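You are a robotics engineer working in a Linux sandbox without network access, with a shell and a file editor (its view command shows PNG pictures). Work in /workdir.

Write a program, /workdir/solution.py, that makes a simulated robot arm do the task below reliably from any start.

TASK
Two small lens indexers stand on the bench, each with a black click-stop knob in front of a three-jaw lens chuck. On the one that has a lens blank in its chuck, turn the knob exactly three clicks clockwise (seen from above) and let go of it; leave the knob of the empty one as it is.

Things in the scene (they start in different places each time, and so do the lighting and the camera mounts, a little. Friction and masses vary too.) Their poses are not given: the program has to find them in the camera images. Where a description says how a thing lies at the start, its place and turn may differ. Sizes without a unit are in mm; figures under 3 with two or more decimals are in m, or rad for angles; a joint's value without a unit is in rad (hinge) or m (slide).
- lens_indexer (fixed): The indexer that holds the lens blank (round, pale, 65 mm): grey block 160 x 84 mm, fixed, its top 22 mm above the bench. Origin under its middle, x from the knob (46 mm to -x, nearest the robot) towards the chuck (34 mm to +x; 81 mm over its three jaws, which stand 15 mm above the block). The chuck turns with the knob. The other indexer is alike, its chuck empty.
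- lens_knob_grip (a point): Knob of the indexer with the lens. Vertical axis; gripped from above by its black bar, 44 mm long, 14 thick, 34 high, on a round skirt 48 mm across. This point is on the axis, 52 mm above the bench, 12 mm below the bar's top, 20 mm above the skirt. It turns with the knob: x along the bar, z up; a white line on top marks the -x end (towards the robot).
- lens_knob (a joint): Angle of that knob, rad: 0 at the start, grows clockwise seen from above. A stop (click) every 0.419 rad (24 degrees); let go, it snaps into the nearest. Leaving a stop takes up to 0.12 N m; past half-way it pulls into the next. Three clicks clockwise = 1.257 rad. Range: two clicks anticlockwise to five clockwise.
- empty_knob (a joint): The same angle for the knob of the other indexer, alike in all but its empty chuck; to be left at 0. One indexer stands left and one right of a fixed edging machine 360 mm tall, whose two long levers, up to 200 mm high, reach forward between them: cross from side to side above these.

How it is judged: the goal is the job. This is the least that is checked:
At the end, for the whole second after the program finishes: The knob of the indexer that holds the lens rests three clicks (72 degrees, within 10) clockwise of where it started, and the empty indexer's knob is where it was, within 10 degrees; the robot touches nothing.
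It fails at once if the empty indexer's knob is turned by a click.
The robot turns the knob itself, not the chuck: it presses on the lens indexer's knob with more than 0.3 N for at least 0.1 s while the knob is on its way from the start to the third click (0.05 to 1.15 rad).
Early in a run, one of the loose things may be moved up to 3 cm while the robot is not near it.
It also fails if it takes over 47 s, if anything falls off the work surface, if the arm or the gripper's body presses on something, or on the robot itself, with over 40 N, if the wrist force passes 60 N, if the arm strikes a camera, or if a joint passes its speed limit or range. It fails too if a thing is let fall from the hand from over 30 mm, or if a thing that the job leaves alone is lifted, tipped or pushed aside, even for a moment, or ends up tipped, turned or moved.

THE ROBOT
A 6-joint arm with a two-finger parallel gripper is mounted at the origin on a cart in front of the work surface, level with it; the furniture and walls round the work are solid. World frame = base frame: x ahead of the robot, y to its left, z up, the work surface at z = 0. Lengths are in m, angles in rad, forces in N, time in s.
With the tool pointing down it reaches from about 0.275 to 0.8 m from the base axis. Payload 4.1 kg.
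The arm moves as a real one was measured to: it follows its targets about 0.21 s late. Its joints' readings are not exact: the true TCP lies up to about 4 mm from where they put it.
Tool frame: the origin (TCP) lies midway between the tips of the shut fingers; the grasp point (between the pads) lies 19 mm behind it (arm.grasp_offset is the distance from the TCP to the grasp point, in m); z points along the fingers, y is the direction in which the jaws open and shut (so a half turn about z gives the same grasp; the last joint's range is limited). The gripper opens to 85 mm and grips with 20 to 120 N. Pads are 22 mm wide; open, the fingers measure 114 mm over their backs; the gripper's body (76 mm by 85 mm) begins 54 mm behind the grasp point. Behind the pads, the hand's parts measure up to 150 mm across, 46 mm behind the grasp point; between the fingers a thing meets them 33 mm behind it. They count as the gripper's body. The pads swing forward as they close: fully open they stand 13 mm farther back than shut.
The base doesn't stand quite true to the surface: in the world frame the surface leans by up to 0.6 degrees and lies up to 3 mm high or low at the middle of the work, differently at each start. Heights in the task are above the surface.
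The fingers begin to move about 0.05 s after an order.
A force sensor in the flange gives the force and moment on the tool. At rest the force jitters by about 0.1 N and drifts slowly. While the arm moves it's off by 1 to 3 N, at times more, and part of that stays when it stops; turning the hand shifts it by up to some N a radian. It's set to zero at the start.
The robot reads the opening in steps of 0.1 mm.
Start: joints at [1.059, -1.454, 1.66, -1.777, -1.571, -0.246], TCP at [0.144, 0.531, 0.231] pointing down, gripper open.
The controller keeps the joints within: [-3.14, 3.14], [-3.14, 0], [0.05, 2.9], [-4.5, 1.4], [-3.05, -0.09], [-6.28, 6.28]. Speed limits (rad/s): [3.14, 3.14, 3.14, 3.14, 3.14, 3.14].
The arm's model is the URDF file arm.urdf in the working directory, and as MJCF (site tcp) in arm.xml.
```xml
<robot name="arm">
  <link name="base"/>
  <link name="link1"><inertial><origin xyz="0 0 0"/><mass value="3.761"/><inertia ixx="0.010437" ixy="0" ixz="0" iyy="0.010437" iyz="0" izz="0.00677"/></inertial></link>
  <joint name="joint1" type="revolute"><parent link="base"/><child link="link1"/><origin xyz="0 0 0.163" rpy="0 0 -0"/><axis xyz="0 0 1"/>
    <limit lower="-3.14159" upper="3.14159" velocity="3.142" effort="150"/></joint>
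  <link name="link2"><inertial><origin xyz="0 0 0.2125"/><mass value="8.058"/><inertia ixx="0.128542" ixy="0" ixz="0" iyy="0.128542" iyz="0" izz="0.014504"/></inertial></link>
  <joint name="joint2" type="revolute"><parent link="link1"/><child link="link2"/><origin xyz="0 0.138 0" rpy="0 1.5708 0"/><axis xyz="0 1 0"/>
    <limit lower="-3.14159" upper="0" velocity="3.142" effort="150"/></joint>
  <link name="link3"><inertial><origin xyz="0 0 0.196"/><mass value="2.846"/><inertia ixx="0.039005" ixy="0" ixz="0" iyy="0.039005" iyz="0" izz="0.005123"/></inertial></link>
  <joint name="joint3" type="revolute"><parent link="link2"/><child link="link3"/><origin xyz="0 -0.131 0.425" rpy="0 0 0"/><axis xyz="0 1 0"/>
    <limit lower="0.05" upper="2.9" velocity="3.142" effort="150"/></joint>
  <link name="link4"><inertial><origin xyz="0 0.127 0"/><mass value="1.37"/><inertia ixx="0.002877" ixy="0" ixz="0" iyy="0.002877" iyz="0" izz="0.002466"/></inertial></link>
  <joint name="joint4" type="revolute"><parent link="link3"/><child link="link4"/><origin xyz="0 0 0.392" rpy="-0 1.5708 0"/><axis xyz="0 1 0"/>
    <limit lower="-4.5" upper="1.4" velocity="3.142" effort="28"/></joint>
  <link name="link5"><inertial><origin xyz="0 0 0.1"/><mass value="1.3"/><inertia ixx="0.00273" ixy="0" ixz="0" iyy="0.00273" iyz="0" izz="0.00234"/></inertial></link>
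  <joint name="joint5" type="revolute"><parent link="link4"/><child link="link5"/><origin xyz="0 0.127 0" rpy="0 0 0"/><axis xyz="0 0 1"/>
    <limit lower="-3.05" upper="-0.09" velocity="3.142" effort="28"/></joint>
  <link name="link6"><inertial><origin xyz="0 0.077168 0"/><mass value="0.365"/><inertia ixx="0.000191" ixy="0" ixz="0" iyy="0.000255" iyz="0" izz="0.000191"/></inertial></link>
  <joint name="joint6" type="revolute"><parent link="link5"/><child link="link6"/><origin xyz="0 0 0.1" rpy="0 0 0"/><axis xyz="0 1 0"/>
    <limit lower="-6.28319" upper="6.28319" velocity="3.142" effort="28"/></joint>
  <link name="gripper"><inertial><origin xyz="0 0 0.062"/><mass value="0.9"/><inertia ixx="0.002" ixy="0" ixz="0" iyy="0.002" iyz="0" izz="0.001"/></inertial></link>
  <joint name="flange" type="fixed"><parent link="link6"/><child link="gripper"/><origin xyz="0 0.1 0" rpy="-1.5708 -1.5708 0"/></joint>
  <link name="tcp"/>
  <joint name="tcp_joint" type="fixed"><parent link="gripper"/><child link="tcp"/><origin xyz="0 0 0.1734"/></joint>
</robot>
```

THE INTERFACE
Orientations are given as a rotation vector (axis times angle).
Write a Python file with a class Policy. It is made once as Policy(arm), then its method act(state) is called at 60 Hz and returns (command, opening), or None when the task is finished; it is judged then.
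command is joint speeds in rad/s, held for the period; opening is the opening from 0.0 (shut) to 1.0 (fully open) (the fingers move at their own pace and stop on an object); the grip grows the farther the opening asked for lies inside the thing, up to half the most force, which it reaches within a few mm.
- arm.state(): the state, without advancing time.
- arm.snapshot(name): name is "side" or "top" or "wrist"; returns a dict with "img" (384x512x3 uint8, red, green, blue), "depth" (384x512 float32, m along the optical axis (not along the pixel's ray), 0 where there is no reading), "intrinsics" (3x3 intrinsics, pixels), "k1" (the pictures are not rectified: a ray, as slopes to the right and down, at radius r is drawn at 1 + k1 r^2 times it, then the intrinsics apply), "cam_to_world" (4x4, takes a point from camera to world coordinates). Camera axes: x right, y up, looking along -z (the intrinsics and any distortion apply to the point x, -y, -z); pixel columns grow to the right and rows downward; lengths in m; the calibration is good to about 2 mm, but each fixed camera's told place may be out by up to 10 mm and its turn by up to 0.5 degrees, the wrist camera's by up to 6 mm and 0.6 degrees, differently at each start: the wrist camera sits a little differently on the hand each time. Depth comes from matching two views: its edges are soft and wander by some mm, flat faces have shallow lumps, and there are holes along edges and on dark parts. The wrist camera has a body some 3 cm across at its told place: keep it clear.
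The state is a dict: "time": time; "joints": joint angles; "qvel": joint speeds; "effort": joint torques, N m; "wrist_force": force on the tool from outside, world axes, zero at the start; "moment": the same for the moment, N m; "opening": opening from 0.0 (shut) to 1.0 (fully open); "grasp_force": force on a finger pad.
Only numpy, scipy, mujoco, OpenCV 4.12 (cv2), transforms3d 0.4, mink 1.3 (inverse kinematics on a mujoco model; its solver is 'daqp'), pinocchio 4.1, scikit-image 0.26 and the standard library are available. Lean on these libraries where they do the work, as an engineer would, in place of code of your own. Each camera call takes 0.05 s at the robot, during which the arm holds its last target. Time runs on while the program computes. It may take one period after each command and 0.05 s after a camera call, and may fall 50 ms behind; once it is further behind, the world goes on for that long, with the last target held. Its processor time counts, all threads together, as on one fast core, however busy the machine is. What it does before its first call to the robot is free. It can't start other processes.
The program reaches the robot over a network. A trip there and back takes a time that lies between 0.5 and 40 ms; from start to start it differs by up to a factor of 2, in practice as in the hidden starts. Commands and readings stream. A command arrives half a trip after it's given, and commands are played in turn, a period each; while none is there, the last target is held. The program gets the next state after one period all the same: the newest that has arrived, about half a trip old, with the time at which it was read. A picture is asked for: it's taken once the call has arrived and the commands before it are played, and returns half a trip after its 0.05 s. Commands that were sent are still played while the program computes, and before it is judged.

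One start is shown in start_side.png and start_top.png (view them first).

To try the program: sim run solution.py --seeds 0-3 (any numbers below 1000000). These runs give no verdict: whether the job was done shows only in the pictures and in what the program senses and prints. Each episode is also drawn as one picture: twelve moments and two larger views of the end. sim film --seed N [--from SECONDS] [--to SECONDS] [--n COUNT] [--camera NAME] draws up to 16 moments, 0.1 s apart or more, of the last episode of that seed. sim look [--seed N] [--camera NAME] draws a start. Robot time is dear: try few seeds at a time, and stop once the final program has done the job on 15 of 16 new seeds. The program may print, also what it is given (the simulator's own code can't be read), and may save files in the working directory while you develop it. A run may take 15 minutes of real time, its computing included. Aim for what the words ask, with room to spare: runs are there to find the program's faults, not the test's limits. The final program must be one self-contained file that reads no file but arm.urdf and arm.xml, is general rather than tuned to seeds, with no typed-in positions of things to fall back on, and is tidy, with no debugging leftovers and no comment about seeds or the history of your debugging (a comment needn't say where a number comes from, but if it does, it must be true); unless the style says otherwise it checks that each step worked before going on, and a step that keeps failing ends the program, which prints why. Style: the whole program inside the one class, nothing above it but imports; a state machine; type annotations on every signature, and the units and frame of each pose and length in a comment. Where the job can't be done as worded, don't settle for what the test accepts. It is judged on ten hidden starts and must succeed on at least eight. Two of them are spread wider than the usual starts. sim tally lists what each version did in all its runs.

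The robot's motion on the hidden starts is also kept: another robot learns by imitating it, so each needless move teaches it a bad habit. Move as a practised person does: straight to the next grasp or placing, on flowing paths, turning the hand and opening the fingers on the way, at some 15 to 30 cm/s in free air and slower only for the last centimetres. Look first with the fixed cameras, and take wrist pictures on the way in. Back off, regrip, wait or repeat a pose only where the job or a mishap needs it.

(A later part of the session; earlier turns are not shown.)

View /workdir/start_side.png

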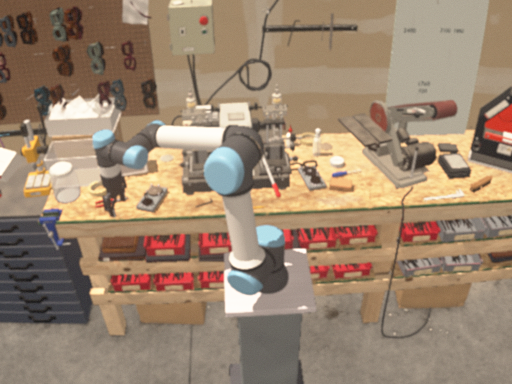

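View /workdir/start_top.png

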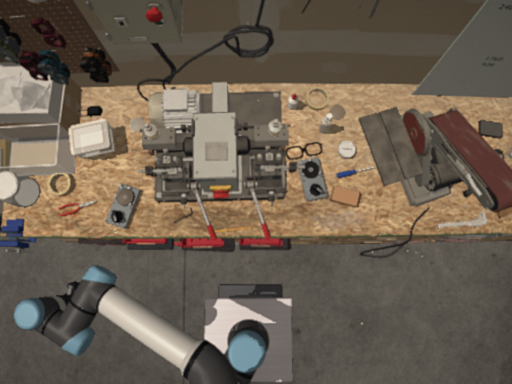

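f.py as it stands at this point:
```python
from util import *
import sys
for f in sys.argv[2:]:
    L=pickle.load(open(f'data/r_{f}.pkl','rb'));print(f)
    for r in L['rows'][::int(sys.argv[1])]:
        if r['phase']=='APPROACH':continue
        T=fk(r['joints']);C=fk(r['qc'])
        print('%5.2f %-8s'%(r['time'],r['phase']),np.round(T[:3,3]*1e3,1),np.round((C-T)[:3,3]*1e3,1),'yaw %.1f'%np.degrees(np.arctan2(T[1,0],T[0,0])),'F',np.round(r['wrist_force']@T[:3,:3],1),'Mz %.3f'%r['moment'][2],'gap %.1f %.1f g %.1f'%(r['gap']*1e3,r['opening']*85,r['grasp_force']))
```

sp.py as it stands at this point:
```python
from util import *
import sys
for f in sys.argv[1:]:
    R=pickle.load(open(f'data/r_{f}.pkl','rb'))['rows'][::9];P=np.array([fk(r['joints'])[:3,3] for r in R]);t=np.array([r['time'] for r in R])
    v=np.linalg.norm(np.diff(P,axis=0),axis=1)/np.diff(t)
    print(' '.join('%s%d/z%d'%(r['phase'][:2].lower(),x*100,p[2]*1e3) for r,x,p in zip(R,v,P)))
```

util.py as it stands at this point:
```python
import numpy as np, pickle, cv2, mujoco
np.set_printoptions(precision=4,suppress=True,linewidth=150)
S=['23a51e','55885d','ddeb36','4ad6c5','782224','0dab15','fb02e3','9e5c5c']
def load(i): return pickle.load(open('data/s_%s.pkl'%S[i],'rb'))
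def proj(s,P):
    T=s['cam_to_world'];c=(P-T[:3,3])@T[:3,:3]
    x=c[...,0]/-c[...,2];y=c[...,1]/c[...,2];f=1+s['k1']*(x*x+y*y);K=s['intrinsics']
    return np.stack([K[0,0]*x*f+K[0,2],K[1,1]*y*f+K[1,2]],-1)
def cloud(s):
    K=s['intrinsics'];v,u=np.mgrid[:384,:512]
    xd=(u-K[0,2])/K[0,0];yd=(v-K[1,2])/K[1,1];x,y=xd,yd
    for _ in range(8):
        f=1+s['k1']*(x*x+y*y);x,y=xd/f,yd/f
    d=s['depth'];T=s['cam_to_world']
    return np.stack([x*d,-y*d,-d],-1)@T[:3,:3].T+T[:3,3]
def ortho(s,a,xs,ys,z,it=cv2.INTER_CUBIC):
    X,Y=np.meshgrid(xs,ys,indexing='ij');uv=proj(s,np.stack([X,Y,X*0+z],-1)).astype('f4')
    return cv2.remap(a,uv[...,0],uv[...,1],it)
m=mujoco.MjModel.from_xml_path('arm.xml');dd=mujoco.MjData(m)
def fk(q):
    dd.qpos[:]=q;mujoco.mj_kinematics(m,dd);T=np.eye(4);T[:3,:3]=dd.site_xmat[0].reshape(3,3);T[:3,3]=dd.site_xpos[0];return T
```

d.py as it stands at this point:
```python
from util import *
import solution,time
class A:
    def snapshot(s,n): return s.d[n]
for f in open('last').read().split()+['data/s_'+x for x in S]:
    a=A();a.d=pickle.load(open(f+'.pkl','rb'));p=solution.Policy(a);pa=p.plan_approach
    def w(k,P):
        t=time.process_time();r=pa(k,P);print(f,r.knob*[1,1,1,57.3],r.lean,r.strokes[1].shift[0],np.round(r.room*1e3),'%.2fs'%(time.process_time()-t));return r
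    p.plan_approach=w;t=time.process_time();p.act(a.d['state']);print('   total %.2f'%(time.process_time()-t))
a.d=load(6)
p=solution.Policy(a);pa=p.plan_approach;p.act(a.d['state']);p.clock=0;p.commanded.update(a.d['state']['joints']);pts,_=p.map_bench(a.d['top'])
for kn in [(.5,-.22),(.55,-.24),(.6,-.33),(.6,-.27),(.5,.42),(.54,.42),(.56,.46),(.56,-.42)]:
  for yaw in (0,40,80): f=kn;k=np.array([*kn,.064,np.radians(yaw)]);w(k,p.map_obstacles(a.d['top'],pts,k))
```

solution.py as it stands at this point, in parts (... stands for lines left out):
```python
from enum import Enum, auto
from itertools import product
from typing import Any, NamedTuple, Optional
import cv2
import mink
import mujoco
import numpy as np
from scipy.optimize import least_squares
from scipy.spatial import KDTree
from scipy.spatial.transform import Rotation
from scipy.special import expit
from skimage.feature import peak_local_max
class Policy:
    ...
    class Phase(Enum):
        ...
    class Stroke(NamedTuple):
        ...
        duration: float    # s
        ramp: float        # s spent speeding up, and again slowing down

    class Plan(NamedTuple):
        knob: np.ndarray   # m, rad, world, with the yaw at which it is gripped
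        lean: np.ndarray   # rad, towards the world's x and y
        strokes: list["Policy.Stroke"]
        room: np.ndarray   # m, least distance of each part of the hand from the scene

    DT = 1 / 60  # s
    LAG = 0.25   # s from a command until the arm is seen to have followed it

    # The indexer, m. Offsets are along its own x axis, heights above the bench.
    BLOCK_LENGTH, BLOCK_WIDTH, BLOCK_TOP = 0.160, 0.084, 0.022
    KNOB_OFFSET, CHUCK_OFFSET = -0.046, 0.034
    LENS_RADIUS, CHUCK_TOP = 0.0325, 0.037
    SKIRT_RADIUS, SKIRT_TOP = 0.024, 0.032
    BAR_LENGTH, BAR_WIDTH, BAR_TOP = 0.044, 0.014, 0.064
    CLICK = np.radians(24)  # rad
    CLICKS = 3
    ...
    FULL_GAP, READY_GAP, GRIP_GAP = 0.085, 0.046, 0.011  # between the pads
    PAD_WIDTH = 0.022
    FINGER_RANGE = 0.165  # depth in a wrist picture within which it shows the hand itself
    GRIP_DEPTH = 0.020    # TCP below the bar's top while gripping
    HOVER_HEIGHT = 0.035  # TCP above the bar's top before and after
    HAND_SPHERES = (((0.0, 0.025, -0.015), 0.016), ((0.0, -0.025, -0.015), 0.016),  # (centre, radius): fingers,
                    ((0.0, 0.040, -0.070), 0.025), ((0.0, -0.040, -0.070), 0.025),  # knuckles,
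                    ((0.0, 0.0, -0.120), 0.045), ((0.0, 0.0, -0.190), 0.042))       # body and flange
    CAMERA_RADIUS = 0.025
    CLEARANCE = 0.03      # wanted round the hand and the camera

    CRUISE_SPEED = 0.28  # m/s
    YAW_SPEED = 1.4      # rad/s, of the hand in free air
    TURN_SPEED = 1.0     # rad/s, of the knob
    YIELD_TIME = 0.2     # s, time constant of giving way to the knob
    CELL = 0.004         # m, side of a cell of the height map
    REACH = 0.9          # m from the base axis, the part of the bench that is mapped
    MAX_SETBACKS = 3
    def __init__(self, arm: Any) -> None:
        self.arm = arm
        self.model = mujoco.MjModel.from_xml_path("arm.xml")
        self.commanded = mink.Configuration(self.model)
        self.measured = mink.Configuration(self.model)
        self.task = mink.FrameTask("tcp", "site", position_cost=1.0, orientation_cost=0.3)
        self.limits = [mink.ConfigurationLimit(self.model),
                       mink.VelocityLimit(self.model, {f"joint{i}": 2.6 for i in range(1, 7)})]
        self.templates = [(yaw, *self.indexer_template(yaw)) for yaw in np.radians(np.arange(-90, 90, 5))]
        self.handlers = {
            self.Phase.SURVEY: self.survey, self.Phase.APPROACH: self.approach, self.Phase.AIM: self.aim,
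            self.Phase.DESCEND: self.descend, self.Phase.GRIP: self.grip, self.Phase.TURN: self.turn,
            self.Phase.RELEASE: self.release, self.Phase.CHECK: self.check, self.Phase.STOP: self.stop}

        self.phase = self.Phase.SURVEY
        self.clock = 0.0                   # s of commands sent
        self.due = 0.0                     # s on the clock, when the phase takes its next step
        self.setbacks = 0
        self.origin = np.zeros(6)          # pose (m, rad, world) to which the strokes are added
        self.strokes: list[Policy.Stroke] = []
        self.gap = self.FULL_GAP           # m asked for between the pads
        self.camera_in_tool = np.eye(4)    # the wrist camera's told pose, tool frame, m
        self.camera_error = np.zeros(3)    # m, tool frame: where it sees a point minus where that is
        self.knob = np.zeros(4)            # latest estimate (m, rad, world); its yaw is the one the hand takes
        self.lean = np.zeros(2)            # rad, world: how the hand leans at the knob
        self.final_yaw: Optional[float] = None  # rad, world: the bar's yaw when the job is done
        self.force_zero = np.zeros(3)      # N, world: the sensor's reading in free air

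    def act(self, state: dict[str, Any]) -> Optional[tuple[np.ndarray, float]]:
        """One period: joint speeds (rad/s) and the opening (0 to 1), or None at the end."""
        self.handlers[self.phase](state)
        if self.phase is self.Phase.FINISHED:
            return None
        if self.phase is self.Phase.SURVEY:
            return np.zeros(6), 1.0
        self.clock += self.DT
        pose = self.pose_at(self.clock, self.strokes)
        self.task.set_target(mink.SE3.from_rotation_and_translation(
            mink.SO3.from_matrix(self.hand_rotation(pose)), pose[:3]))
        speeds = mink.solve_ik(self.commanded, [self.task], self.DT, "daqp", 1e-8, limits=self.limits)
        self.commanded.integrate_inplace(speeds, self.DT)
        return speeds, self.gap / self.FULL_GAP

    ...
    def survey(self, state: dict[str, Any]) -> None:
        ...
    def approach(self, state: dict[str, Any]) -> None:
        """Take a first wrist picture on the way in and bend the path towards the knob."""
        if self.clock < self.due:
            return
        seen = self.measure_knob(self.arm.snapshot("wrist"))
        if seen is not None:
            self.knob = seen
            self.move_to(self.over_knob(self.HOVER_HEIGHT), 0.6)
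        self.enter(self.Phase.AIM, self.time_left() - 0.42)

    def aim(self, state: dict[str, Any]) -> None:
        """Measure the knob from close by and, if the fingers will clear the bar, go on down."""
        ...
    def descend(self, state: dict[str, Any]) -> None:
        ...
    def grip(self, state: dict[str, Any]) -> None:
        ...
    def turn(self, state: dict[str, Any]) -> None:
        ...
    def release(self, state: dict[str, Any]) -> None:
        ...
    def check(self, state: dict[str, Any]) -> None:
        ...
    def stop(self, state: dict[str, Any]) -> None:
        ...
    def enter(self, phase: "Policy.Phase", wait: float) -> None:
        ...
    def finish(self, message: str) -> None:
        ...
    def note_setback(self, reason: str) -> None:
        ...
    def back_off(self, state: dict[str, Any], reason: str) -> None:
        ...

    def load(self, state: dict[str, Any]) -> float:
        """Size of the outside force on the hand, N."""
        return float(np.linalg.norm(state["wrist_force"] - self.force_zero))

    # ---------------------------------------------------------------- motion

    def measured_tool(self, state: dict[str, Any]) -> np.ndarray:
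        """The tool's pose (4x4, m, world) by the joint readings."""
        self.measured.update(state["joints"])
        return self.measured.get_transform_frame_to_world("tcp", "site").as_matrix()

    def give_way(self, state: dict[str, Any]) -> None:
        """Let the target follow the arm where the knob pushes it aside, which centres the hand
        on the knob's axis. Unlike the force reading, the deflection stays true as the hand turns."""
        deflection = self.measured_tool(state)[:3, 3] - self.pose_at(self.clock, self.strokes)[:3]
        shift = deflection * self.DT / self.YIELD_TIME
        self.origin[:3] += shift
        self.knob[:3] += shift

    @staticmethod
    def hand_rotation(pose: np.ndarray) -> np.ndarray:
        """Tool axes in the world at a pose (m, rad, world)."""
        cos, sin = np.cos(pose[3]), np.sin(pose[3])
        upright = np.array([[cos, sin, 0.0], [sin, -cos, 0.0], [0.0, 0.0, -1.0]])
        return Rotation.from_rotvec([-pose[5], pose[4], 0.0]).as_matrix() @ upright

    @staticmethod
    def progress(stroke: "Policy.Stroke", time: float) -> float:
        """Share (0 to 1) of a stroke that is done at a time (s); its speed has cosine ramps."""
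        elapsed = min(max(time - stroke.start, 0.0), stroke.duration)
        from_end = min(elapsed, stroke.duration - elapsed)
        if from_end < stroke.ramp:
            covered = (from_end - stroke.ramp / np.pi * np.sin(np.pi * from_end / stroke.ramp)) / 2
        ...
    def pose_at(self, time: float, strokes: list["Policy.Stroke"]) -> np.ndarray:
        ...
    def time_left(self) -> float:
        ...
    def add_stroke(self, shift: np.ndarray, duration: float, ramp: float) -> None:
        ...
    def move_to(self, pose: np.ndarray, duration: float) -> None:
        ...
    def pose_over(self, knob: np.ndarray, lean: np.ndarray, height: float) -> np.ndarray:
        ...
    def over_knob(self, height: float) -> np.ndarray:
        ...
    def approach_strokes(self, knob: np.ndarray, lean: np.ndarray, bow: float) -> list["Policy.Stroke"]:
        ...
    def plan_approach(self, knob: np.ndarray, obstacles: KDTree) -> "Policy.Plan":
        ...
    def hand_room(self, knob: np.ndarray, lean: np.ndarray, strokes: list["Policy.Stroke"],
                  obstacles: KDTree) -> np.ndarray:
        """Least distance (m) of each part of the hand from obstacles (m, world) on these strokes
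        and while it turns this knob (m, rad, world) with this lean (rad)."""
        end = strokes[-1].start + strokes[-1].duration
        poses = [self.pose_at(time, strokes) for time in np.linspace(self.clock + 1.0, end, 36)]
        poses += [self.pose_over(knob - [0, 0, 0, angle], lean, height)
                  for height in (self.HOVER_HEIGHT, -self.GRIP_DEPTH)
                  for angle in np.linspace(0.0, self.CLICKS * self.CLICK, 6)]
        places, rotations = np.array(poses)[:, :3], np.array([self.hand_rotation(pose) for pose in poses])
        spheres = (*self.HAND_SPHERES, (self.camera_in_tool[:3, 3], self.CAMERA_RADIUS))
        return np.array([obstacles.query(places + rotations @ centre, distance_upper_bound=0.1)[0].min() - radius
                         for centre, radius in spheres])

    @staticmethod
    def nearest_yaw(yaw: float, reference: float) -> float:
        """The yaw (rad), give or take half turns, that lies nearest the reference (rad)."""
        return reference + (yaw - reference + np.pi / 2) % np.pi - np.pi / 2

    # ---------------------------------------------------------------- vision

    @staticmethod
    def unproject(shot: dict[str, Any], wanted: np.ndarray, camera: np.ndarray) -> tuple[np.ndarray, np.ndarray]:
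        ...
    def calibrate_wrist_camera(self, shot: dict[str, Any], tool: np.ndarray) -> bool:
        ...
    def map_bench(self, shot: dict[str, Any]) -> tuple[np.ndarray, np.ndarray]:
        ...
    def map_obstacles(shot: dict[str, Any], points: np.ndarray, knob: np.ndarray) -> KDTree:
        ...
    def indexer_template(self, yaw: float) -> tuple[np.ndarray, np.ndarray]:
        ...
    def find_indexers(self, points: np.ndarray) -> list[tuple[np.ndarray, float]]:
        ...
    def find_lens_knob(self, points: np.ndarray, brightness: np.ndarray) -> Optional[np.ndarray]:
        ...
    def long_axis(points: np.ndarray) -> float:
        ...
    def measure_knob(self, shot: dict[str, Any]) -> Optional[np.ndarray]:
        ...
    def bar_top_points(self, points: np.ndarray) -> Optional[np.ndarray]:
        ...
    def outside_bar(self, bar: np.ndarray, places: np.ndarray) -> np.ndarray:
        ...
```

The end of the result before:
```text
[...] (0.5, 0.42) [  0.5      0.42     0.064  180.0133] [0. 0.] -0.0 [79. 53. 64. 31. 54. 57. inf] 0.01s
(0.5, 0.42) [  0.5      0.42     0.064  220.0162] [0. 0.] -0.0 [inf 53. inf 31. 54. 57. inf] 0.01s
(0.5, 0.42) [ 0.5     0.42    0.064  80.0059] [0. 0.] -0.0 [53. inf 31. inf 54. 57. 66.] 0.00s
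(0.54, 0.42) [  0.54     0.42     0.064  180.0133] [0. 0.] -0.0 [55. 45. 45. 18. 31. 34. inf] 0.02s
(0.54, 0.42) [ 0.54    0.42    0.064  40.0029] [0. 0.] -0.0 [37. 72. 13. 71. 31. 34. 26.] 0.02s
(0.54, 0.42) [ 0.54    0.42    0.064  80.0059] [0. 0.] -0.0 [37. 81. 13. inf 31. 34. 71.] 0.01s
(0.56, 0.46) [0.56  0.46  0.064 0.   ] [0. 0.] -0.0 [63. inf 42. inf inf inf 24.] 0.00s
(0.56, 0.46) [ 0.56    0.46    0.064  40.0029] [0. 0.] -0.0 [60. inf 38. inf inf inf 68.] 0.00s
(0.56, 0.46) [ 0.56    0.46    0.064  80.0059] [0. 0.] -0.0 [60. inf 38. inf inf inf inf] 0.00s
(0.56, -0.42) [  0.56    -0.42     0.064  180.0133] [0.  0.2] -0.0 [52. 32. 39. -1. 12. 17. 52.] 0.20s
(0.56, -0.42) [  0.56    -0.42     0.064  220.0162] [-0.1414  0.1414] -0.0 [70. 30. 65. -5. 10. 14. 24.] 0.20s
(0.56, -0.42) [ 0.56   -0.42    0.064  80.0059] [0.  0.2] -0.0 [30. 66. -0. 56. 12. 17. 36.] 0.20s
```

```bash
cd /workdir; cat solution.py wrap.py > dev.py; sim run dev.py --seeds 211; sim run dev.py --seeds 215
```

```text
seed 211: ran (11.0 s, 0.4 s of it while the program computed)
  peaks (forces smoothed over 0.04 s; joint_speed as a share of its limit): {'wrist_N': 14.06, 'joint_speed': 0.32}
  printed:
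    Done: the knob rests 70.9 degrees clockwise of its start.
    data/r_ca784b.pkl camerr [ 2.  -1.6  0. ] top [ 526. -418.   64.   63.]
    APP None 12ms | AIM [ 532.5 -413.4   59.2   57. ] 19ms | CHE [ 533.6 -413.9   59.6  -13.9] 20ms
seed 211 drawn, picture: /workdir/pics/film_55_211.png
1 run
seed 215: ran (10.87 s, 0.28 s of it while the program computed)
  peaks (forces smoothed over 0.04 s; joint_speed as a share of its limit): {'wrist_N': 12.55, 'joint_speed': 0.32}
  printed:
    Done: the knob rests 71.5 degrees clockwise of its start.
    data/r_6ba2e5.pkl camerr [ 1.2 -0.6  0. ] top [ 499. -389.   64.   55.]
    APP None 12ms | AIM [ 499.9 -391.4   61.9   56.8] 17ms | CHE [ 501.5 -390.7   62.1  -14.7] 20ms
seed 215 drawn, picture: /workdir/pics/film_56_215.png
1 run
```

```bash
cd /workdir; python f.py 12 ca784b; python sp.py ca784b; python - <<'E'
from util import *
o=[]
for f in ('ca784b','6ba2e5'):
    L=pickle.load(open(f'data/r_{f}.pkl','rb'));o.append(np.hstack([s[4]['img'][...,::-1] for s in L['shots'][2:5]]))
cv2.imwrite('pics/a.png',np.vstack(o))
E
```

View /workdir/pics/a.png

```text
ca784b
 4.38 AIM      [ 512.3 -309.6  213.1] [ 11.2 -43.1 -28.4] yaw 63.0 F [-0.3  0.9 -2.3] Mz 0.005 gap 46.0 45.9 g 0.0
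 4.58 AIM      [ 522.  -346.4  187.8] [  4.3 -34.5 -40.8] yaw 62.7 F [-0.7  1.1 -1.3] Mz 0.009 gap 46.0 45.9 g 0.0
 4.83 DESCEND  [ 526.2 -382.4  142.6] [  0.2 -17.  -27.6] yaw 62.5 F [ 0.7  0.2 -0.9] Mz 0.001 gap 46.0 45.9 g 0.0
 5.03 DESCEND  [ 526.8 -397.1  118.2] [  3.3  -9.1 -25.6] yaw 62.2 F [-0.9  0.8 -0.5] Mz -0.005 gap 46.0 45.9 g 0.0
 5.23 DESCEND  [ 529.8 -404.7   96.1] [  2.8  -4.2 -23.9] yaw 59.2 F [0.5 0.1 0.1] Mz -0.005 gap 46.0 45.9 g 0.0
 5.43 DESCEND  [ 532.  -408.5   75.2] [  0.5  -4.5 -23.8] yaw 57.1 F [-1.6 -0.5 -0.8] Mz -0.005 gap 46.0 45.9 g 0.0
 5.63 DESCEND  [ 532.5 -412.3   55.1] [  0.   -2.9 -14.7] yaw 56.6 F [ 0.  1. -1.] Mz -0.010 gap 46.0 45.9 g 0.0
 5.83 DESCEND  [ 532.4 -414.6   43.2] [ 0.1 -0.8 -3.9] yaw 56.5 F [-0.  -0.  -0.2] Mz -0.008 gap 46.0 45.9 g 0.0
 6.03 GRIP     [ 532.5 -415.3   39.9] [ 0.  -0.1 -0.7] yaw 56.5 F [-0.2 -0.2  0.1] Mz 0.003 gap 34.3 42.6 g 0.0
 6.23 GRIP     [ 532.5 -415.4   39.3] [ 0.  -0.  -0.1] yaw 56.5 F [ 0.  -0.  -0.1] Mz 0.003 gap 19.0 22.6 g 0.0
 6.43 GRIP     [ 533.  -415.7   39.6] [-0.4  0.2 -0.3] yaw 56.5 F [-0.2  9.4  4. ] Mz 0.448 gap 13.0 15.6 g 9.9
 6.63 TURN     [ 533.  -415.7   39.7] [-0.2  0.  -0.2] yaw 56.5 F [ 0.2  5.8 -0.9] Mz 0.286 gap 11.0 13.6 g 58.9
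 6.83 TURN     [ 533.1 -415.7   39.8] [-0.1  0.  -0.1] yaw 55.7 F [ 0.9  3.9 -1. ] Mz 0.261 gap 11.0 13.6 g 59.4
 7.03 TURN     [ 533.1 -415.7   39.8] [-0.  0. -0.] yaw 50.9 F [-0.4  4.1 -2. ] Mz 0.275 gap 11.0 13.6 g 64.4
 7.23 TURN     [ 533.  -415.7   39.8] [ 0.1 -0.  -0. ] yaw 41.5 F [-0.7  1.8 -4. ] Mz 0.039 gap 11.0 13.6 g 73.5
 7.43 TURN     [ 532.8 -415.6   39.8] [ 0.1 -0.  -0. ] yaw 30.5 F [-1.1  1.6 -4.5] Mz 0.129 gap 11.0 13.6 g 82.0
 7.63 TURN     [ 532.6 -415.5   39.8] [ 0.1 -0.1 -0. ] yaw 19.2 F [-0.7  2.6 -6.6] Mz -0.031 gap 11.0 13.6 g 88.5
 7.83 TURN     [ 532.7 -415.6   39.9] [-0.   0.  -0.1] yaw 8.0 F [-0.2  4.6 -4.1] Mz 0.194 gap 11.0 13.6 g 91.5
 8.03 TURN     [ 532.9 -415.6   40. ] [-0.1  0.  -0.1] yaw -3.0 F [ 5.6  5.8 -1.9] Mz 0.259 gap 11.0 13.6 g 91.7
 8.23 TURN     [ 533.1 -415.6   40. ] [-0.2  0.  -0.1] yaw -10.9 F [7.7 6.8 2.5] Mz 0.344 gap 11.0 13.6 g 89.8
 8.43 TURN     [ 533.1 -415.7   40.1] [-0.1  0.  -0. ] yaw -14.0 F [6.1 6.  0.3] Mz 0.328 gap 11.0 13.6 g 89.1
 8.63 RELEASE  [ 533.3 -416.    40.1] [-0.2  0.4 -0.1] yaw -14.6 F [0.  5.6 0.6] Mz 0.018 gap 46.0 18.4 g 0.9
 8.83 CHECK    [ 533.1 -415.6   40.1] [0.  1.1 5.6] yaw -14.7 F [-1.3  1.9 -0.3] Mz -0.040 gap 46.0 45.7 g 0.0
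 9.03 CHECK    [ 533.  -414.2   46.8] [ 0.1  5.1 26. ] yaw -14.7 F [-0.3  1.3  0.2] Mz -0.038 gap 46.0 45.9 g 0.0
 9.23 CHECK    [ 533.2 -409.9   69.3] [-0.1  4.9 24.2] yaw -14.7 F [-1.1  1.3  0.3] Mz -0.033 gap 46.0 45.9 g 0.0
 9.43 CHECK    [ 533.3 -406.2   88.7] [-0.2  1.5  6.4] yaw -14.7 F [-0.4  1.3 -0.9] Mz -0.034 gap 46.0 45.9 g 0.0
 9.69 FINISHED [ 533.1 -404.8   94.4] [-0.   0.2  0.6] yaw -14.7 F [-0.9  1.7 -0.2] Mz -0.034 gap 46.0 45.9 g 0.0
ap0/z231 ap0/z231 ap5/z231 ap12/z231 ap20/z231 ap25/z231 ap27/z231 ap27/z231 ap27/z231 ap27/z231 ap27/z231 ap27/z231 ap27/z231 ap27/z231 ap27/z231 ap27/z231 ap27/z231 ap27/z231 ap27/z231 ap28/z231 ap28/z231 ap28/z231 ap28/z231 ap28/z231 ap27/z230 ai21/z217 ai23/z202 ai22/z179 de14/z142 de12/z123 de11/z106 de10/z90 de10/z75 de8/z59 de4/z47 de1/z41 gr0/z39 gr0/z39 gr0/z39 gr0/z39 tu0/z39 tu0/z39 tu0/z39 tu0/z39 tu0/z39 tu0/z39 tu0/z39 tu0/z39 tu0/z39 tu0/z39 tu0/z40 tu0/z40 tu0/z40 re0/z40 ch0/z40 ch4/z40 ch10/z46 ch12/z62 ch6/z80 ch1/z90
```

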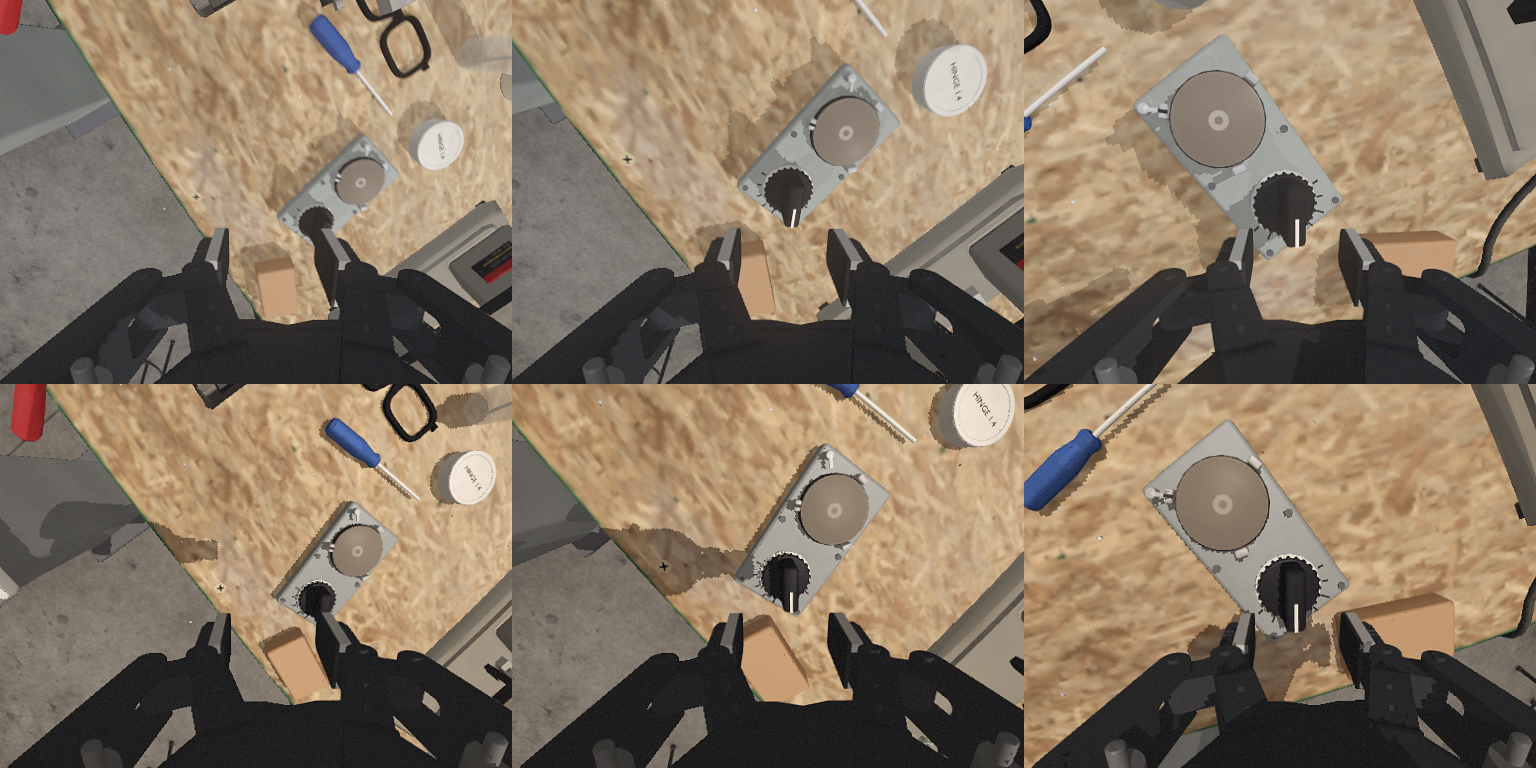

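```bash
cd /workdir; python - <<'E'
s=open('solution.py').read()
def R(a,b):
    global s
    assert s.count(a)==1,a
    s=s.replace(a,b)
R('''            self.move_to(self.over_knob(self.HOVER_HEIGHT), 0.6)
''','''            self.move_to(self.over_knob(self.HOVER_HEIGHT), 0.6)
        elif self.time_left() > 0.75:  # a finger may hide the bar from here
            self.due = self.clock + 0.25
            return
''')
R('''        pose = self.pose_at(self.clock, self.strokes)
        self.task.set_target(mink.SE3.from_rotation_and_translation(
            mink.SO3.from_matrix(self.hand_rotation(pose)), pose[:3]))
        speeds = mink.solve_ik(self.commanded, [self.task], self.DT, "daqp", 1e-8, limits=self.limits)
        self.commanded.integrate_inplace(speeds, self.DT)
''','''        speeds = self.step_towards(self.commanded, self.pose_at(self.clock, self.strokes), self.DT)
''')
R('''    def measured_tool(''','''    def step_towards(self, joints: mink.Configuration, pose: np.ndarray, period: float) -> np.ndarray:
        """Advance the joints towards a pose (m, rad, world) for a period (s); returns their speeds, rad/s."""
        self.task.set_target(mink.SE3.from_rotation_and_translation(
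            mink.SO3.from_matrix(self.hand_rotation(pose)), pose[:3]))
        speeds = mink.solve_ik(joints, [self.task], period, "daqp", 1e-8, limits=self.limits)
        joints.integrate_inplace(speeds, period)
        return speeds

    def measured_tool(''')
i=s.index("        spheres = (*self.HAND_SPHERES");j=s.index("    @staticmethod\n    def nearest_yaw")
s=s[:i]+'''        spheres = (*self.HAND_SPHERES, (self.camera_in_tool[:3, 3], self.CAMERA_RADIUS))
        tracks = [(places + rotations @ centre, radius) for centre, radius in spheres]

        # The arm's wrist is lowest, and nearest the machine, while the hand grips.
        self.trial.update(self.commanded.q)
        for pose in poses[::4]:
            self.step_towards(self.trial, pose, 1.0)
        link = self.trial.get_transform_frame_to_world("link4", "body").as_matrix()
        tracks.append((link[:3, 3] + np.outer(self.WRIST_SPAN, link[:3, 1]), self.WRIST_RADIUS))
        return np.array([obstacles.query(track, distance_upper_bound=0.1)[0].min() - radius
                         for track, radius in tracks])

'''+s[j:]
R("        self.measured = mink.Configuration(self.model)\n","        self.measured = mink.Configuration(self.model)\n        self.trial = mink.Configuration(self.model)\n")
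R("    CLEARANCE = 0.03      # wanted round the hand and the camera\n","    CLEARANCE = 0.03      # wanted round every part\n\n    # The housing of the arm's first wrist joint, m: spheres along the y axis of link4.\n    WRIST_SPAN, WRIST_RADIUS = (-0.02, 0.03, 0.08, 0.12), 0.042\n")
R("each part of the hand from obstacles (m, world) on these strokes\n        and while it turns","each part of the hand and wrist from obstacles (m, world) on these\n        strokes and while it turns")
R("of each part of the hand from the scene","of each part of the hand and wrist from the scene")
open('solution.py','w').write(s)
E
OMP_NUM_THREADS=1 python d.py | grep -v total | cut -c1-140; awk 'length>120' solution.py
cat > inj1.py <<'E'
_Q=Policy
class Policy(_Q):
    def find_lens_knob(s,p,b): return _Q.find_lens_knob(s,p,1000/(b+1))
    def plan_approach(s,k,o):
        r=_Q.plan_approach(s,k,o);print(r.knob,r.lean,r.room);return r
    def add_stroke(s,sh,d,r): _Q.add_stroke(s,sh*(s.phase.name!='GRIP'),d,r)
    def check(s,st): s.finish('stop')
E
cat solution.py wrap.py inj1.py > dev1.py; sim run dev1.py --seeds 0
```

```text
data/s_9cd77a [ 0.5307 -0.417   0.064  59.1998] [0.  0.2] -0.0 [32. 76.  3. 70. 21. 27. 16. inf] 0.28s
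data/s_d30abb [ 0.4985 -0.3901  0.064  58.7781] [-0.0707  0.0707] -0.0 [55. inf 18. inf 38. 43. 31. inf] 0.10s
data/s_a6a8f1 [  0.5004  -0.3821   0.064  215.522 ] [0. 0.] -0.0 [inf 53. inf 21. 38. 43. 64. inf] 0.02s
data/s_23a51e [ 0.4913 -0.296   0.064  10.1575] [0. 0.] -0.0 [inf inf inf inf inf inf 58. inf] 0.00s
data/s_55885d [ 0.4384  0.3933  0.064  77.0456] [0. 0.] -0.0 [39. 80. 18. inf inf inf 49. inf] 0.01s
data/s_ddeb36 [ 0.4609 -0.2292  0.064  45.1806] [0. 0.] -0.0 [inf 80. inf 57. inf inf 41. inf] 0.00s
data/s_4ad6c5 [ 0.4723  0.4112  0.064  45.5746] [0. 0.] -0.0 [48. inf 30. inf inf inf 32. inf] 0.00s
data/s_782224 [ 0.4872 -0.2815  0.064  17.6188] [0. 0.] -0.0 [inf inf inf 75. inf inf 49. inf] 0.00s
data/s_0dab15 [ 0.4525  0.4981  0.064  17.3868] [0. 0.] -0.0 [inf inf inf inf inf inf inf inf] 0.00s
data/s_fb02e3 [ 0.4561 -0.273   0.064  19.3332] [0. 0.] -0.0 [inf inf inf inf inf inf 60. inf] 0.00s
data/s_9e5c5c [ 0.4565  0.4863  0.064  47.0882] [0. 0.] -0.0 [inf inf inf inf inf inf inf inf] 0.00s
(0.5, -0.22) [  0.5     -0.22     0.064  180.0133] [0. 0.] -0.0 [45. inf 23. inf 47. 50. 65. inf] 0.02s
(0.5, -0.22) [  0.5     -0.22     0.064  220.0162] [0. 0.] -0.0 [45. 70. 23. 63. 47. 50. inf inf] 0.02s
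(0.5, -0.22) [   0.5      -0.22      0.064  -100.0074] [0. 0.] -0.0 [48. 51. 31. 37. 47. 50. 74. inf] 0.01s
(0.55, -0.24) [ 0.55  -0.24   0.064  0.   ] [-0.0707 -0.0707] -0.0 [79. 40. inf 18. 31. 40. 25. inf] 0.19s
(0.55, -0.24) [  0.55    -0.24     0.064  220.0162] [-0.0707 -0.0707] -0.0 [42. 65. 19. 62. 31. 40. inf inf] 0.24s
(0.55, -0.24) [   0.55     -0.24      0.064  -100.0074] [-0.0707 -0.0707] -0.0 [53. 48. 34. 37. 31. 40. inf inf] 0.12s
(0.6, -0.33) [  0.6     -0.33     0.064  180.0133] [0. 0.] -0.04 [46. 69. 48. 36. 53. 57. 54. inf] 0.02s
(0.6, -0.33) [ 0.6    -0.33    0.064  40.0029] [0. 0.] -0.04 [62. 67. 37. 67. 53. 57. 28. inf] 0.01s
(0.6, -0.33) [ 0.6    -0.33    0.064  80.0059] [0. 0.] -0.04 [48. 81. 49. 68. 53. 57. 42. inf] 0.01s
(0.6, -0.27) [ 0.6   -0.27   0.064  0.   ] [-0.  -0.1] -0.04 [68. 43. 67. 22. 37. 56. 37. inf] 0.15s
(0.6, -0.27) [ 0.6    -0.27    0.064  40.0029] [-0.  -0.1] -0.04 [54. 45. 60. 22. 37. 56. 28. inf] 0.18s
(0.6, -0.27) [   0.6      -0.27      0.064  -100.0074] [-0.  -0.1] -0.04 [45. 35. 23. 41. 37. 56. 43. inf] 0.27s
(0.5, 0.42) [  0.5      0.42     0.064  180.0133] [0. 0.] -0.0 [79. 53. 64. 31. 54. 57. inf 49.] 0.01s
(0.5, 0.42) [  0.5      0.42     0.064  220.0162] [0. 0.] -0.0 [inf 53. inf 31. 54. 57. inf 49.] 0.01s
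(0.5, 0.42) [ 0.5     0.42    0.064  80.0059] [0. 0.] -0.0 [53. inf 31. inf 54. 57. 66. 49.] 0.00s
(0.54, 0.42) [  0.54     0.42     0.064  180.0133] [-0.1  0. ] -0.0 [55. 50. 49. 30. 40. 43. inf 37.] 0.08s
(0.54, 0.42) [ 0.54    0.42    0.064  40.0029] [-0.0707  0.0707] -0.0 [41. 72. 19. inf 47. 51. 29. 26.] 0.11s
(0.54, 0.42) [ 0.54    0.42    0.064  80.0059] [-0.1  0. ] -0.0 [41. 81. 18. inf 40. 43. 68. 37.] 0.09s
(0.56, 0.46) [0.56  0.46  0.064 0.   ] [-0.1414  0.1414] -0.0 [64. inf 54. inf inf inf 40. 24.] 0.18s
(0.56, 0.46) [ 0.56    0.46    0.064  40.0029] [-0.2  0. ] -0.0 [60. inf 44. inf inf inf 59. 32.] 0.13s
(0.56, 0.46) [ 0.56    0.46    0.064  80.0059] [-0.2  0. ] -0.0 [60. inf 44. inf inf inf inf 32.] 0.13s
(0.56, -0.42) [  0.56    -0.42     0.064  180.0133] [0.  0.2] -0.0 [52. 32. 39. -1. 12. 17. 52. inf] 0.29s
(0.56, -0.42) [  0.56    -0.42     0.064  220.0162] [-0.1414  0.1414] -0.0 [70. 30. 65. -5. 10. 14. 24. inf] 0.30s
(0.56, -0.42) [ 0.56   -0.42    0.064  80.0059] [0.  0.2] -0.0 [30. 66. -0. 56. 12. 17. 36. inf] 0.30s
seed 0: ran (8.78 s, 0.28 s of it while the program computed)
  peaks (forces smoothed over 0.04 s; joint_speed as a share of its limit): {'wrist_N': 11.39, 'joint_speed': 0.8}
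  printed:
    [0.55877173 0.45740794 0.064      0.53669771] [-1.0000000e-01  1.2246468e-17] [0.06877088        inf 0.04529282        inf        inf        inf
     0.04561361 0.01629193]
    stop
    data/r_bc0ae1.pkl camerr [-3.3  1.3  0. ] top [559. 457.  64.  31.]
    APP [546.6 460.2  68.2  32.5] 18ms | AIM [547.3 459.4  69.2  30.7] 16ms
seed 0 drawn, picture: /workdir/pics/film_57_0.png
1 run
```

```bash
cd /workdir; sed -n 1,135p solution.py; sed -n '/def pose_over/,/def unproject/p' solution.py; python -m pyflakes solution.py 2>&1 | head -3
```

```bash
cd /workdir; sim run solution.py --seeds 211 | grep -v -e drawn -e printed; sim run solution.py --seeds 300-307 | grep -v -e drawn -e printed
```

```text
from enum import Enum, auto
from itertools import product
from typing import Any, NamedTuple, Optional

import cv2
import mink
import mujoco
import numpy as np
from scipy.optimize import least_squares
from scipy.spatial import KDTree
from scipy.spatial.transform import Rotation
from scipy.special import expit
from skimage.feature import peak_local_max


class Policy:
    """Turns the knob of the indexer that holds the lens three clicks clockwise.

    Units: m, rad, s, N. Frames: "world" is the robot's base frame, "tool" has its origin at
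    the TCP. A "pose" is (x, y, z, yaw, lean_x, lean_y) of the TCP in the world: the hand points
    down, its x axis has the heading yaw (anticlockwise seen from above), and its wrist leans
    towards the world's x and y by the two last angles. A "knob" is (x, y, z, yaw) of the middle
    of the bar's top in the world, yaw along the bar (either way).
    The target pose is a sum of smooth, overlapping strokes, so corrections blend into the motion.
    """

    class Phase(Enum):
        SURVEY = auto()
        APPROACH = auto()
        AIM = auto()
        DESCEND = auto()
        GRIP = auto()
        TURN = auto()
        RELEASE = auto()
        CHECK = auto()
        STOP = auto()
        FINISHED = auto()

    class Stroke(NamedTuple):
        shift: np.ndarray  # change of pose (m, rad), world
        start: float       # s, on the command clock
        duration: float    # s
        ramp: float        # s spent speeding up, and again slowing down

    class Plan(NamedTuple):
        knob: np.ndarray   # m, rad, world, with the yaw at which it is gripped
        lean: np.ndarray   # rad, towards the world's x and y
        strokes: list["Policy.Stroke"]
        room: np.ndarray   # m, least distance of each part of the hand and wrist from the scene

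    DT = 1 / 60  # s
    LAG = 0.25   # s from a command until the arm is seen to have followed it

    # The indexer, m. Offsets are along its own x axis, heights above the bench.
    BLOCK_LENGTH, BLOCK_WIDTH, BLOCK_TOP = 0.160, 0.084, 0.022
    KNOB_OFFSET, CHUCK_OFFSET = -0.046, 0.034
    LENS_RADIUS, CHUCK_TOP = 0.0325, 0.037
    SKIRT_RADIUS, SKIRT_TOP = 0.024, 0.032
    BAR_LENGTH, BAR_WIDTH, BAR_TOP = 0.044, 0.014, 0.064
    CLICK = np.radians(24)  # rad
    CLICKS = 3

    # The hand, m, along the tool's axes.
    FULL_GAP, READY_GAP, GRIP_GAP = 0.085, 0.046, 0.011  # between the pads
    PAD_WIDTH = 0.022
    FINGER_RANGE = 0.165  # depth in a wrist picture within which it shows the hand itself
    GRIP_DEPTH = 0.020    # TCP below the bar's top while gripping
    HOVER_HEIGHT = 0.035  # TCP above the bar's top before and after
    HAND_SPHERES = (((0.0, 0.025, -0.015), 0.016), ((0.0, -0.025, -0.015), 0.016),  # (centre, radius): fingers,
                    ((0.0, 0.040, -0.070), 0.025), ((0.0, -0.040, -0.070), 0.025),  # knuckles,
                    ((0.0, 0.0, -0.120), 0.045), ((0.0, 0.0, -0.190), 0.042))       # body and flange
    CAMERA_RADIUS = 0.025
    CLEARANCE = 0.03      # wanted round every part

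    # The housing of the arm's first wrist joint, m: spheres along the y axis of link4.
    WRIST_SPAN, WRIST_RADIUS = (-0.02, 0.03, 0.08, 0.12), 0.042

    CRUISE_SPEED = 0.28  # m/s
    YAW_SPEED = 1.4      # rad/s, of the hand in free air
    TURN_SPEED = 1.0     # rad/s, of the knob
    YIELD_TIME = 0.2     # s, time constant of giving way to the knob
    CELL = 0.004         # m, side of a cell of the height map
    REACH = 0.9          # m from the base axis, the part of the bench that is mapped
    MAX_SETBACKS = 3

    def __init__(self, arm: Any) -> None:
        self.arm = arm
        self.model = mujoco.MjModel.from_xml_path("arm.xml")
        self.commanded = mink.Configuration(self.model)
        self.measured = mink.Configuration(self.model)
        self.trial = mink.Configuration(self.model)
        self.task = mink.FrameTask("tcp", "site", position_cost=1.0, orientation_cost=0.3)
        self.limits = [mink.ConfigurationLimit(self.model),
                       mink.VelocityLimit(self.model, {f"joint{i}": 2.6 for i in range(1, 7)})]
        self.templates = [(yaw, *self.indexer_template(yaw)) for yaw in np.radians(np.arange(-90, 90, 5))]
        self.handlers = {
            self.Phase.SURVEY: self.survey, self.Phase.APPROACH: self.approach, self.Phase.AIM: self.aim,
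            self.Phase.DESCEND: self.descend, self.Phase.GRIP: self.grip, self.Phase.TURN: self.turn,
            self.Phase.RELEASE: self.release, self.Phase.CHECK: self.check, self.Phase.STOP: self.stop}

        self.phase = self.Phase.SURVEY
        self.clock = 0.0                   # s of commands sent
        self.due = 0.0                     # s on the clock, when the phase takes its next step
        self.setbacks = 0
        self.origin = np.zeros(6)          # pose (m, rad, world) to which the strokes are added
        self.strokes: list[Policy.Stroke] = []
        self.gap = self.FULL_GAP           # m asked for between the pads
        self.camera_in_tool = np.eye(4)    # the wrist camera's told pose, tool frame, m
        self.camera_error = np.zeros(3)    # m, tool frame: where it sees a point minus where that is
        self.knob = np.zeros(4)            # latest estimate (m, rad, world); its yaw is the one the hand takes
        self.lean = np.zeros(2)            # rad, world: how the hand leans at the knob
        self.final_yaw: Optional[float] = None  # rad, world: the bar's yaw when the job is done
        self.force_zero = np.zeros(3)      # N, world: the sensor's reading in free air

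    def act(self, state: dict[str, Any]) -> Optional[tuple[np.ndarray, float]]:
        """One period: joint speeds (rad/s) and the opening (0 to 1), or None at the end."""
        self.handlers[self.phase](state)
        if self.phase is self.Phase.FINISHED:
            return None
        if self.phase is self.Phase.SURVEY:
            return np.zeros(6), 1.0
        self.clock += self.DT
        speeds = self.step_towards(self.commanded, self.pose_at(self.clock, self.strokes), self.DT)
        return speeds, self.gap / self.FULL_GAP

    # ---------------------------------------------------------------- phases

    def survey(self, state: dict[str, Any]) -> None:
        """Find the knob with the top camera, calibrate the wrist camera, and set off."""
        self.commanded.update(state["joints"])
        tool = self.measured_tool(state)
        self.origin = np.array([*tool[:3, 3], np.arctan2(tool[1, 0], tool[0, 0]), 0.0, 0.0])
        if not self.calibrate_wrist_camera(self.arm.snapshot("wrist"), tool):
            self.note_setback("the wrist camera does not show the finger pads")
            return
    def pose_over(self, knob: np.ndarray, lean: np.ndarray, height: float) -> np.ndarray:
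        """Pose (m, rad, world) in line with a knob's bar (m, rad, world), the TCP this high (m) above
        its top. The hand leans (rad, world) about the middle of the part of the bar it grips."""
        return np.array([*(knob[:2] + lean * (height + self.GRIP_DEPTH / 2)), knob[2] + height, knob[3], *lean])

    def over_knob(self, height: float) -> np.ndarray:
        """Pose (m, rad, world) over the knob as last seen, the TCP this high (m) above its top."""
        return self.pose_over(self.knob, self.lean, height)

    def approach_strokes(self, knob: np.ndarray, lean: np.ndarray, bow: float) -> list["Policy.Stroke"]:
        """Level travel at the starting height, which is above the levers, that curves down to the
        hover pose over a knob (m, rad, world). The hand turns and takes its lean (rad, world) on
        the way, and comes down from the side it leans to. The path bends by bow (m) towards the robot."""
        aloft = self.pose_over(knob, lean, self.origin[2] - knob[2])
        aloft[:2] += 0.25 * lean
        across, down = aloft - self.origin, self.pose_over(knob, lean, self.HOVER_HEIGHT) - aloft
        aside = np.array([-bow, 0, 0, 0, 0, 0])
        ramp = 0.7  # s
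        travel = ramp + max(np.linalg.norm(across[:2]) / self.CRUISE_SPEED, abs(across[3]) / self.YAW_SPEED, ramp)
        return [self.Stroke(across, self.clock, travel, ramp),
                self.Stroke(aside, self.clock + 0.2 * travel, 0.5 * travel, 0.25 * travel),
                self.Stroke(-aside, self.clock + 0.7 * travel, 0.3 * travel, 0.15 * travel),
                self.Stroke(down, self.clock + travel - 0.8, 1.3, 0.6)]

    def plan_approach(self, knob: np.ndarray, obstacles: KDTree) -> "Policy.Plan":
        """The straight way with the hand upright and turned least, unless a bowed path, the opposite
        grip or a lean gives room that is lacking. knob (m, rad) and obstacles (m) are in the world."""
        near = self.nearest_yaw(knob[3], self.origin[3])

        # Each choice is (charge, value); the charge is the room (m) it must gain to be worth making.
        yaws = [(0.0, near), (0.010, near - np.copysign(np.pi, near - self.origin[3]))]
        bows = [(0.0, 0.0), (0.004, 0.04), (0.008, 0.08)]
        leans = [(0.0, np.zeros(2))] + [(charge, angle * np.array([np.cos(heading), np.sin(heading)]))
                                        for charge, angle in ((0.020, 0.1), (0.035, 0.2))
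                                        for heading in np.arange(8) * np.pi / 4]
        options = sorted((tuple(zip(*choices)) for choices in product(yaws, bows, leans)),
                         key=lambda option: sum(option[0]))
        best_cost, best = np.inf, None
        for charges, (yaw, bow, lean) in options:
            if sum(charges) >= best_cost:
                break
            grasp = np.append(knob[:3], yaw)
            strokes = self.approach_strokes(grasp, lean, bow)
            room = self.hand_room(grasp, lean, strokes, obstacles)
            cost = sum(charges) + np.maximum(self.CLEARANCE - room, 0.0).sum()
            if cost < best_cost:
                best_cost, best = cost, self.Plan(grasp, lean, strokes, room)
        return best

    def hand_room(self, knob: np.ndarray, lean: np.ndarray, strokes: list["Policy.Stroke"],
                  obstacles: KDTree) -> np.ndarray:
        """Least distance (m) of each part of the hand and wrist from obstacles (m, world) on these
        strokes and while it turns this knob (m, rad, world) with this lean (rad)."""
        end = strokes[-1].start + strokes[-1].duration
        poses = [self.pose_at(time, strokes) for time in np.linspace(self.clock + 1.0, end, 36)]
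        poses += [self.pose_over(knob - [0, 0, 0, angle], lean, height)
                  for height in (self.HOVER_HEIGHT, -self.GRIP_DEPTH)
                  for angle in np.linspace(0.0, self.CLICKS * self.CLICK, 6)]
        places, rotations = np.array(poses)[:, :3], np.array([self.hand_rotation(pose) for pose in poses])
        spheres = (*self.HAND_SPHERES, (self.camera_in_tool[:3, 3], self.CAMERA_RADIUS))
        tracks = [(places + rotations @ centre, radius) for centre, radius in spheres]

        # The arm's wrist is lowest, and nearest the machine, while the hand grips.
        self.trial.update(self.commanded.q)
        for pose in poses[::4]:
            self.step_towards(self.trial, pose, 1.0)
        link = self.trial.get_transform_frame_to_world("link4", "body").as_matrix()
        tracks.append((link[:3, 3] + np.outer(self.WRIST_SPAN, link[:3, 1]), self.WRIST_RADIUS))
        return np.array([obstacles.query(track, distance_upper_bound=0.1)[0].min() - radius
                         for track, radius in tracks])

    @staticmethod
    def nearest_yaw(yaw: float, reference: float) -> float:
        """The yaw (rad), give or take half turns, that lies nearest the reference (rad)."""
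        return reference + (yaw - reference + np.pi / 2) % np.pi - np.pi / 2

    # ---------------------------------------------------------------- vision

    @staticmethod
    def unproject(shot: dict[str, Any], wanted: np.ndarray, camera: np.ndarray) -> tuple[np.ndarray, np.ndarray]:
```

```text
seed 211: ran (11.06 s, 0.4 s of it while the program computed)
  peaks (forces smoothed over 0.04 s; joint_speed as a share of its limit): {'wrist_N': 13.74, 'joint_speed': 0.32}
    Done: the knob rests 73.0 degrees clockwise of its start.
1 run
seed 300: ran (8.81 s, 0.36 s of it while the program computed)
  peaks (forces smoothed over 0.04 s; joint_speed as a share of its limit): {'wrist_N': 5.6, 'joint_speed': 0.32}
    Done: the knob rests 72.0 degrees clockwise of its start.
seed 301: ran (8.91 s, 0.33 s of it while the program computed)
  peaks (forces smoothed over 0.04 s; joint_speed as a share of its limit): {'wrist_N': 8.39, 'joint_speed': 0.32}
    Done: the knob rests 72.5 degrees clockwise of its start.
seed 302: ran (8.6 s, 0.21 s of it while the program computed)
  peaks (forces smoothed over 0.04 s; joint_speed as a share of its limit): {'wrist_N': 4.3, 'joint_speed': 0.32}
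    Done: the knob rests 71.0 degrees clockwise of its start.
seed 303: ran (9.82 s, 0.63 s of it while the program computed)
  peaks (forces smoothed over 0.04 s; joint_speed as a share of its limit): {'wrist_N': 7.83, 'joint_speed': 0.54}
    Trying again: the top camera does not show one indexer with a lens and one without.
    Done: the knob rests 71.8 degrees clockwise of its start.
seed 304: ran (10.7 s, 0.22 s of it while the program computed)
  peaks (forces smoothed over 0.04 s; joint_speed as a share of its limit): {'wrist_N': 6.32, 'joint_speed': 0.32}
    Done: the knob rests 71.8 degrees clockwise of its start.
seed 305: ran (8.57 s, 0.22 s of it while the program computed)
  peaks (forces smoothed over 0.04 s; joint_speed as a share of its limit): {'wrist_N': 3.48, 'joint_speed': 0.32}
    Done: the knob rests 70.9 degrees clockwise of its start.
seed 306: ran (8.97 s, 0.47 s of it while the program computed)
  peaks (forces smoothed over 0.04 s; joint_speed as a share of its limit): {'wrist_N': 5.48, 'joint_speed': 0.32}
    Done: the knob rests 72.2 degrees clockwise of its start.
seed 307: ran (10.79 s, 0.22 s of it while the program computed)
  peaks (forces smoothed over 0.04 s; joint_speed as a share of its limit): {'wrist_N': 4.55, 'joint_speed': 0.32}
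    Done: the knob rests 71.8 degrees clockwise of its start.
8 run
```

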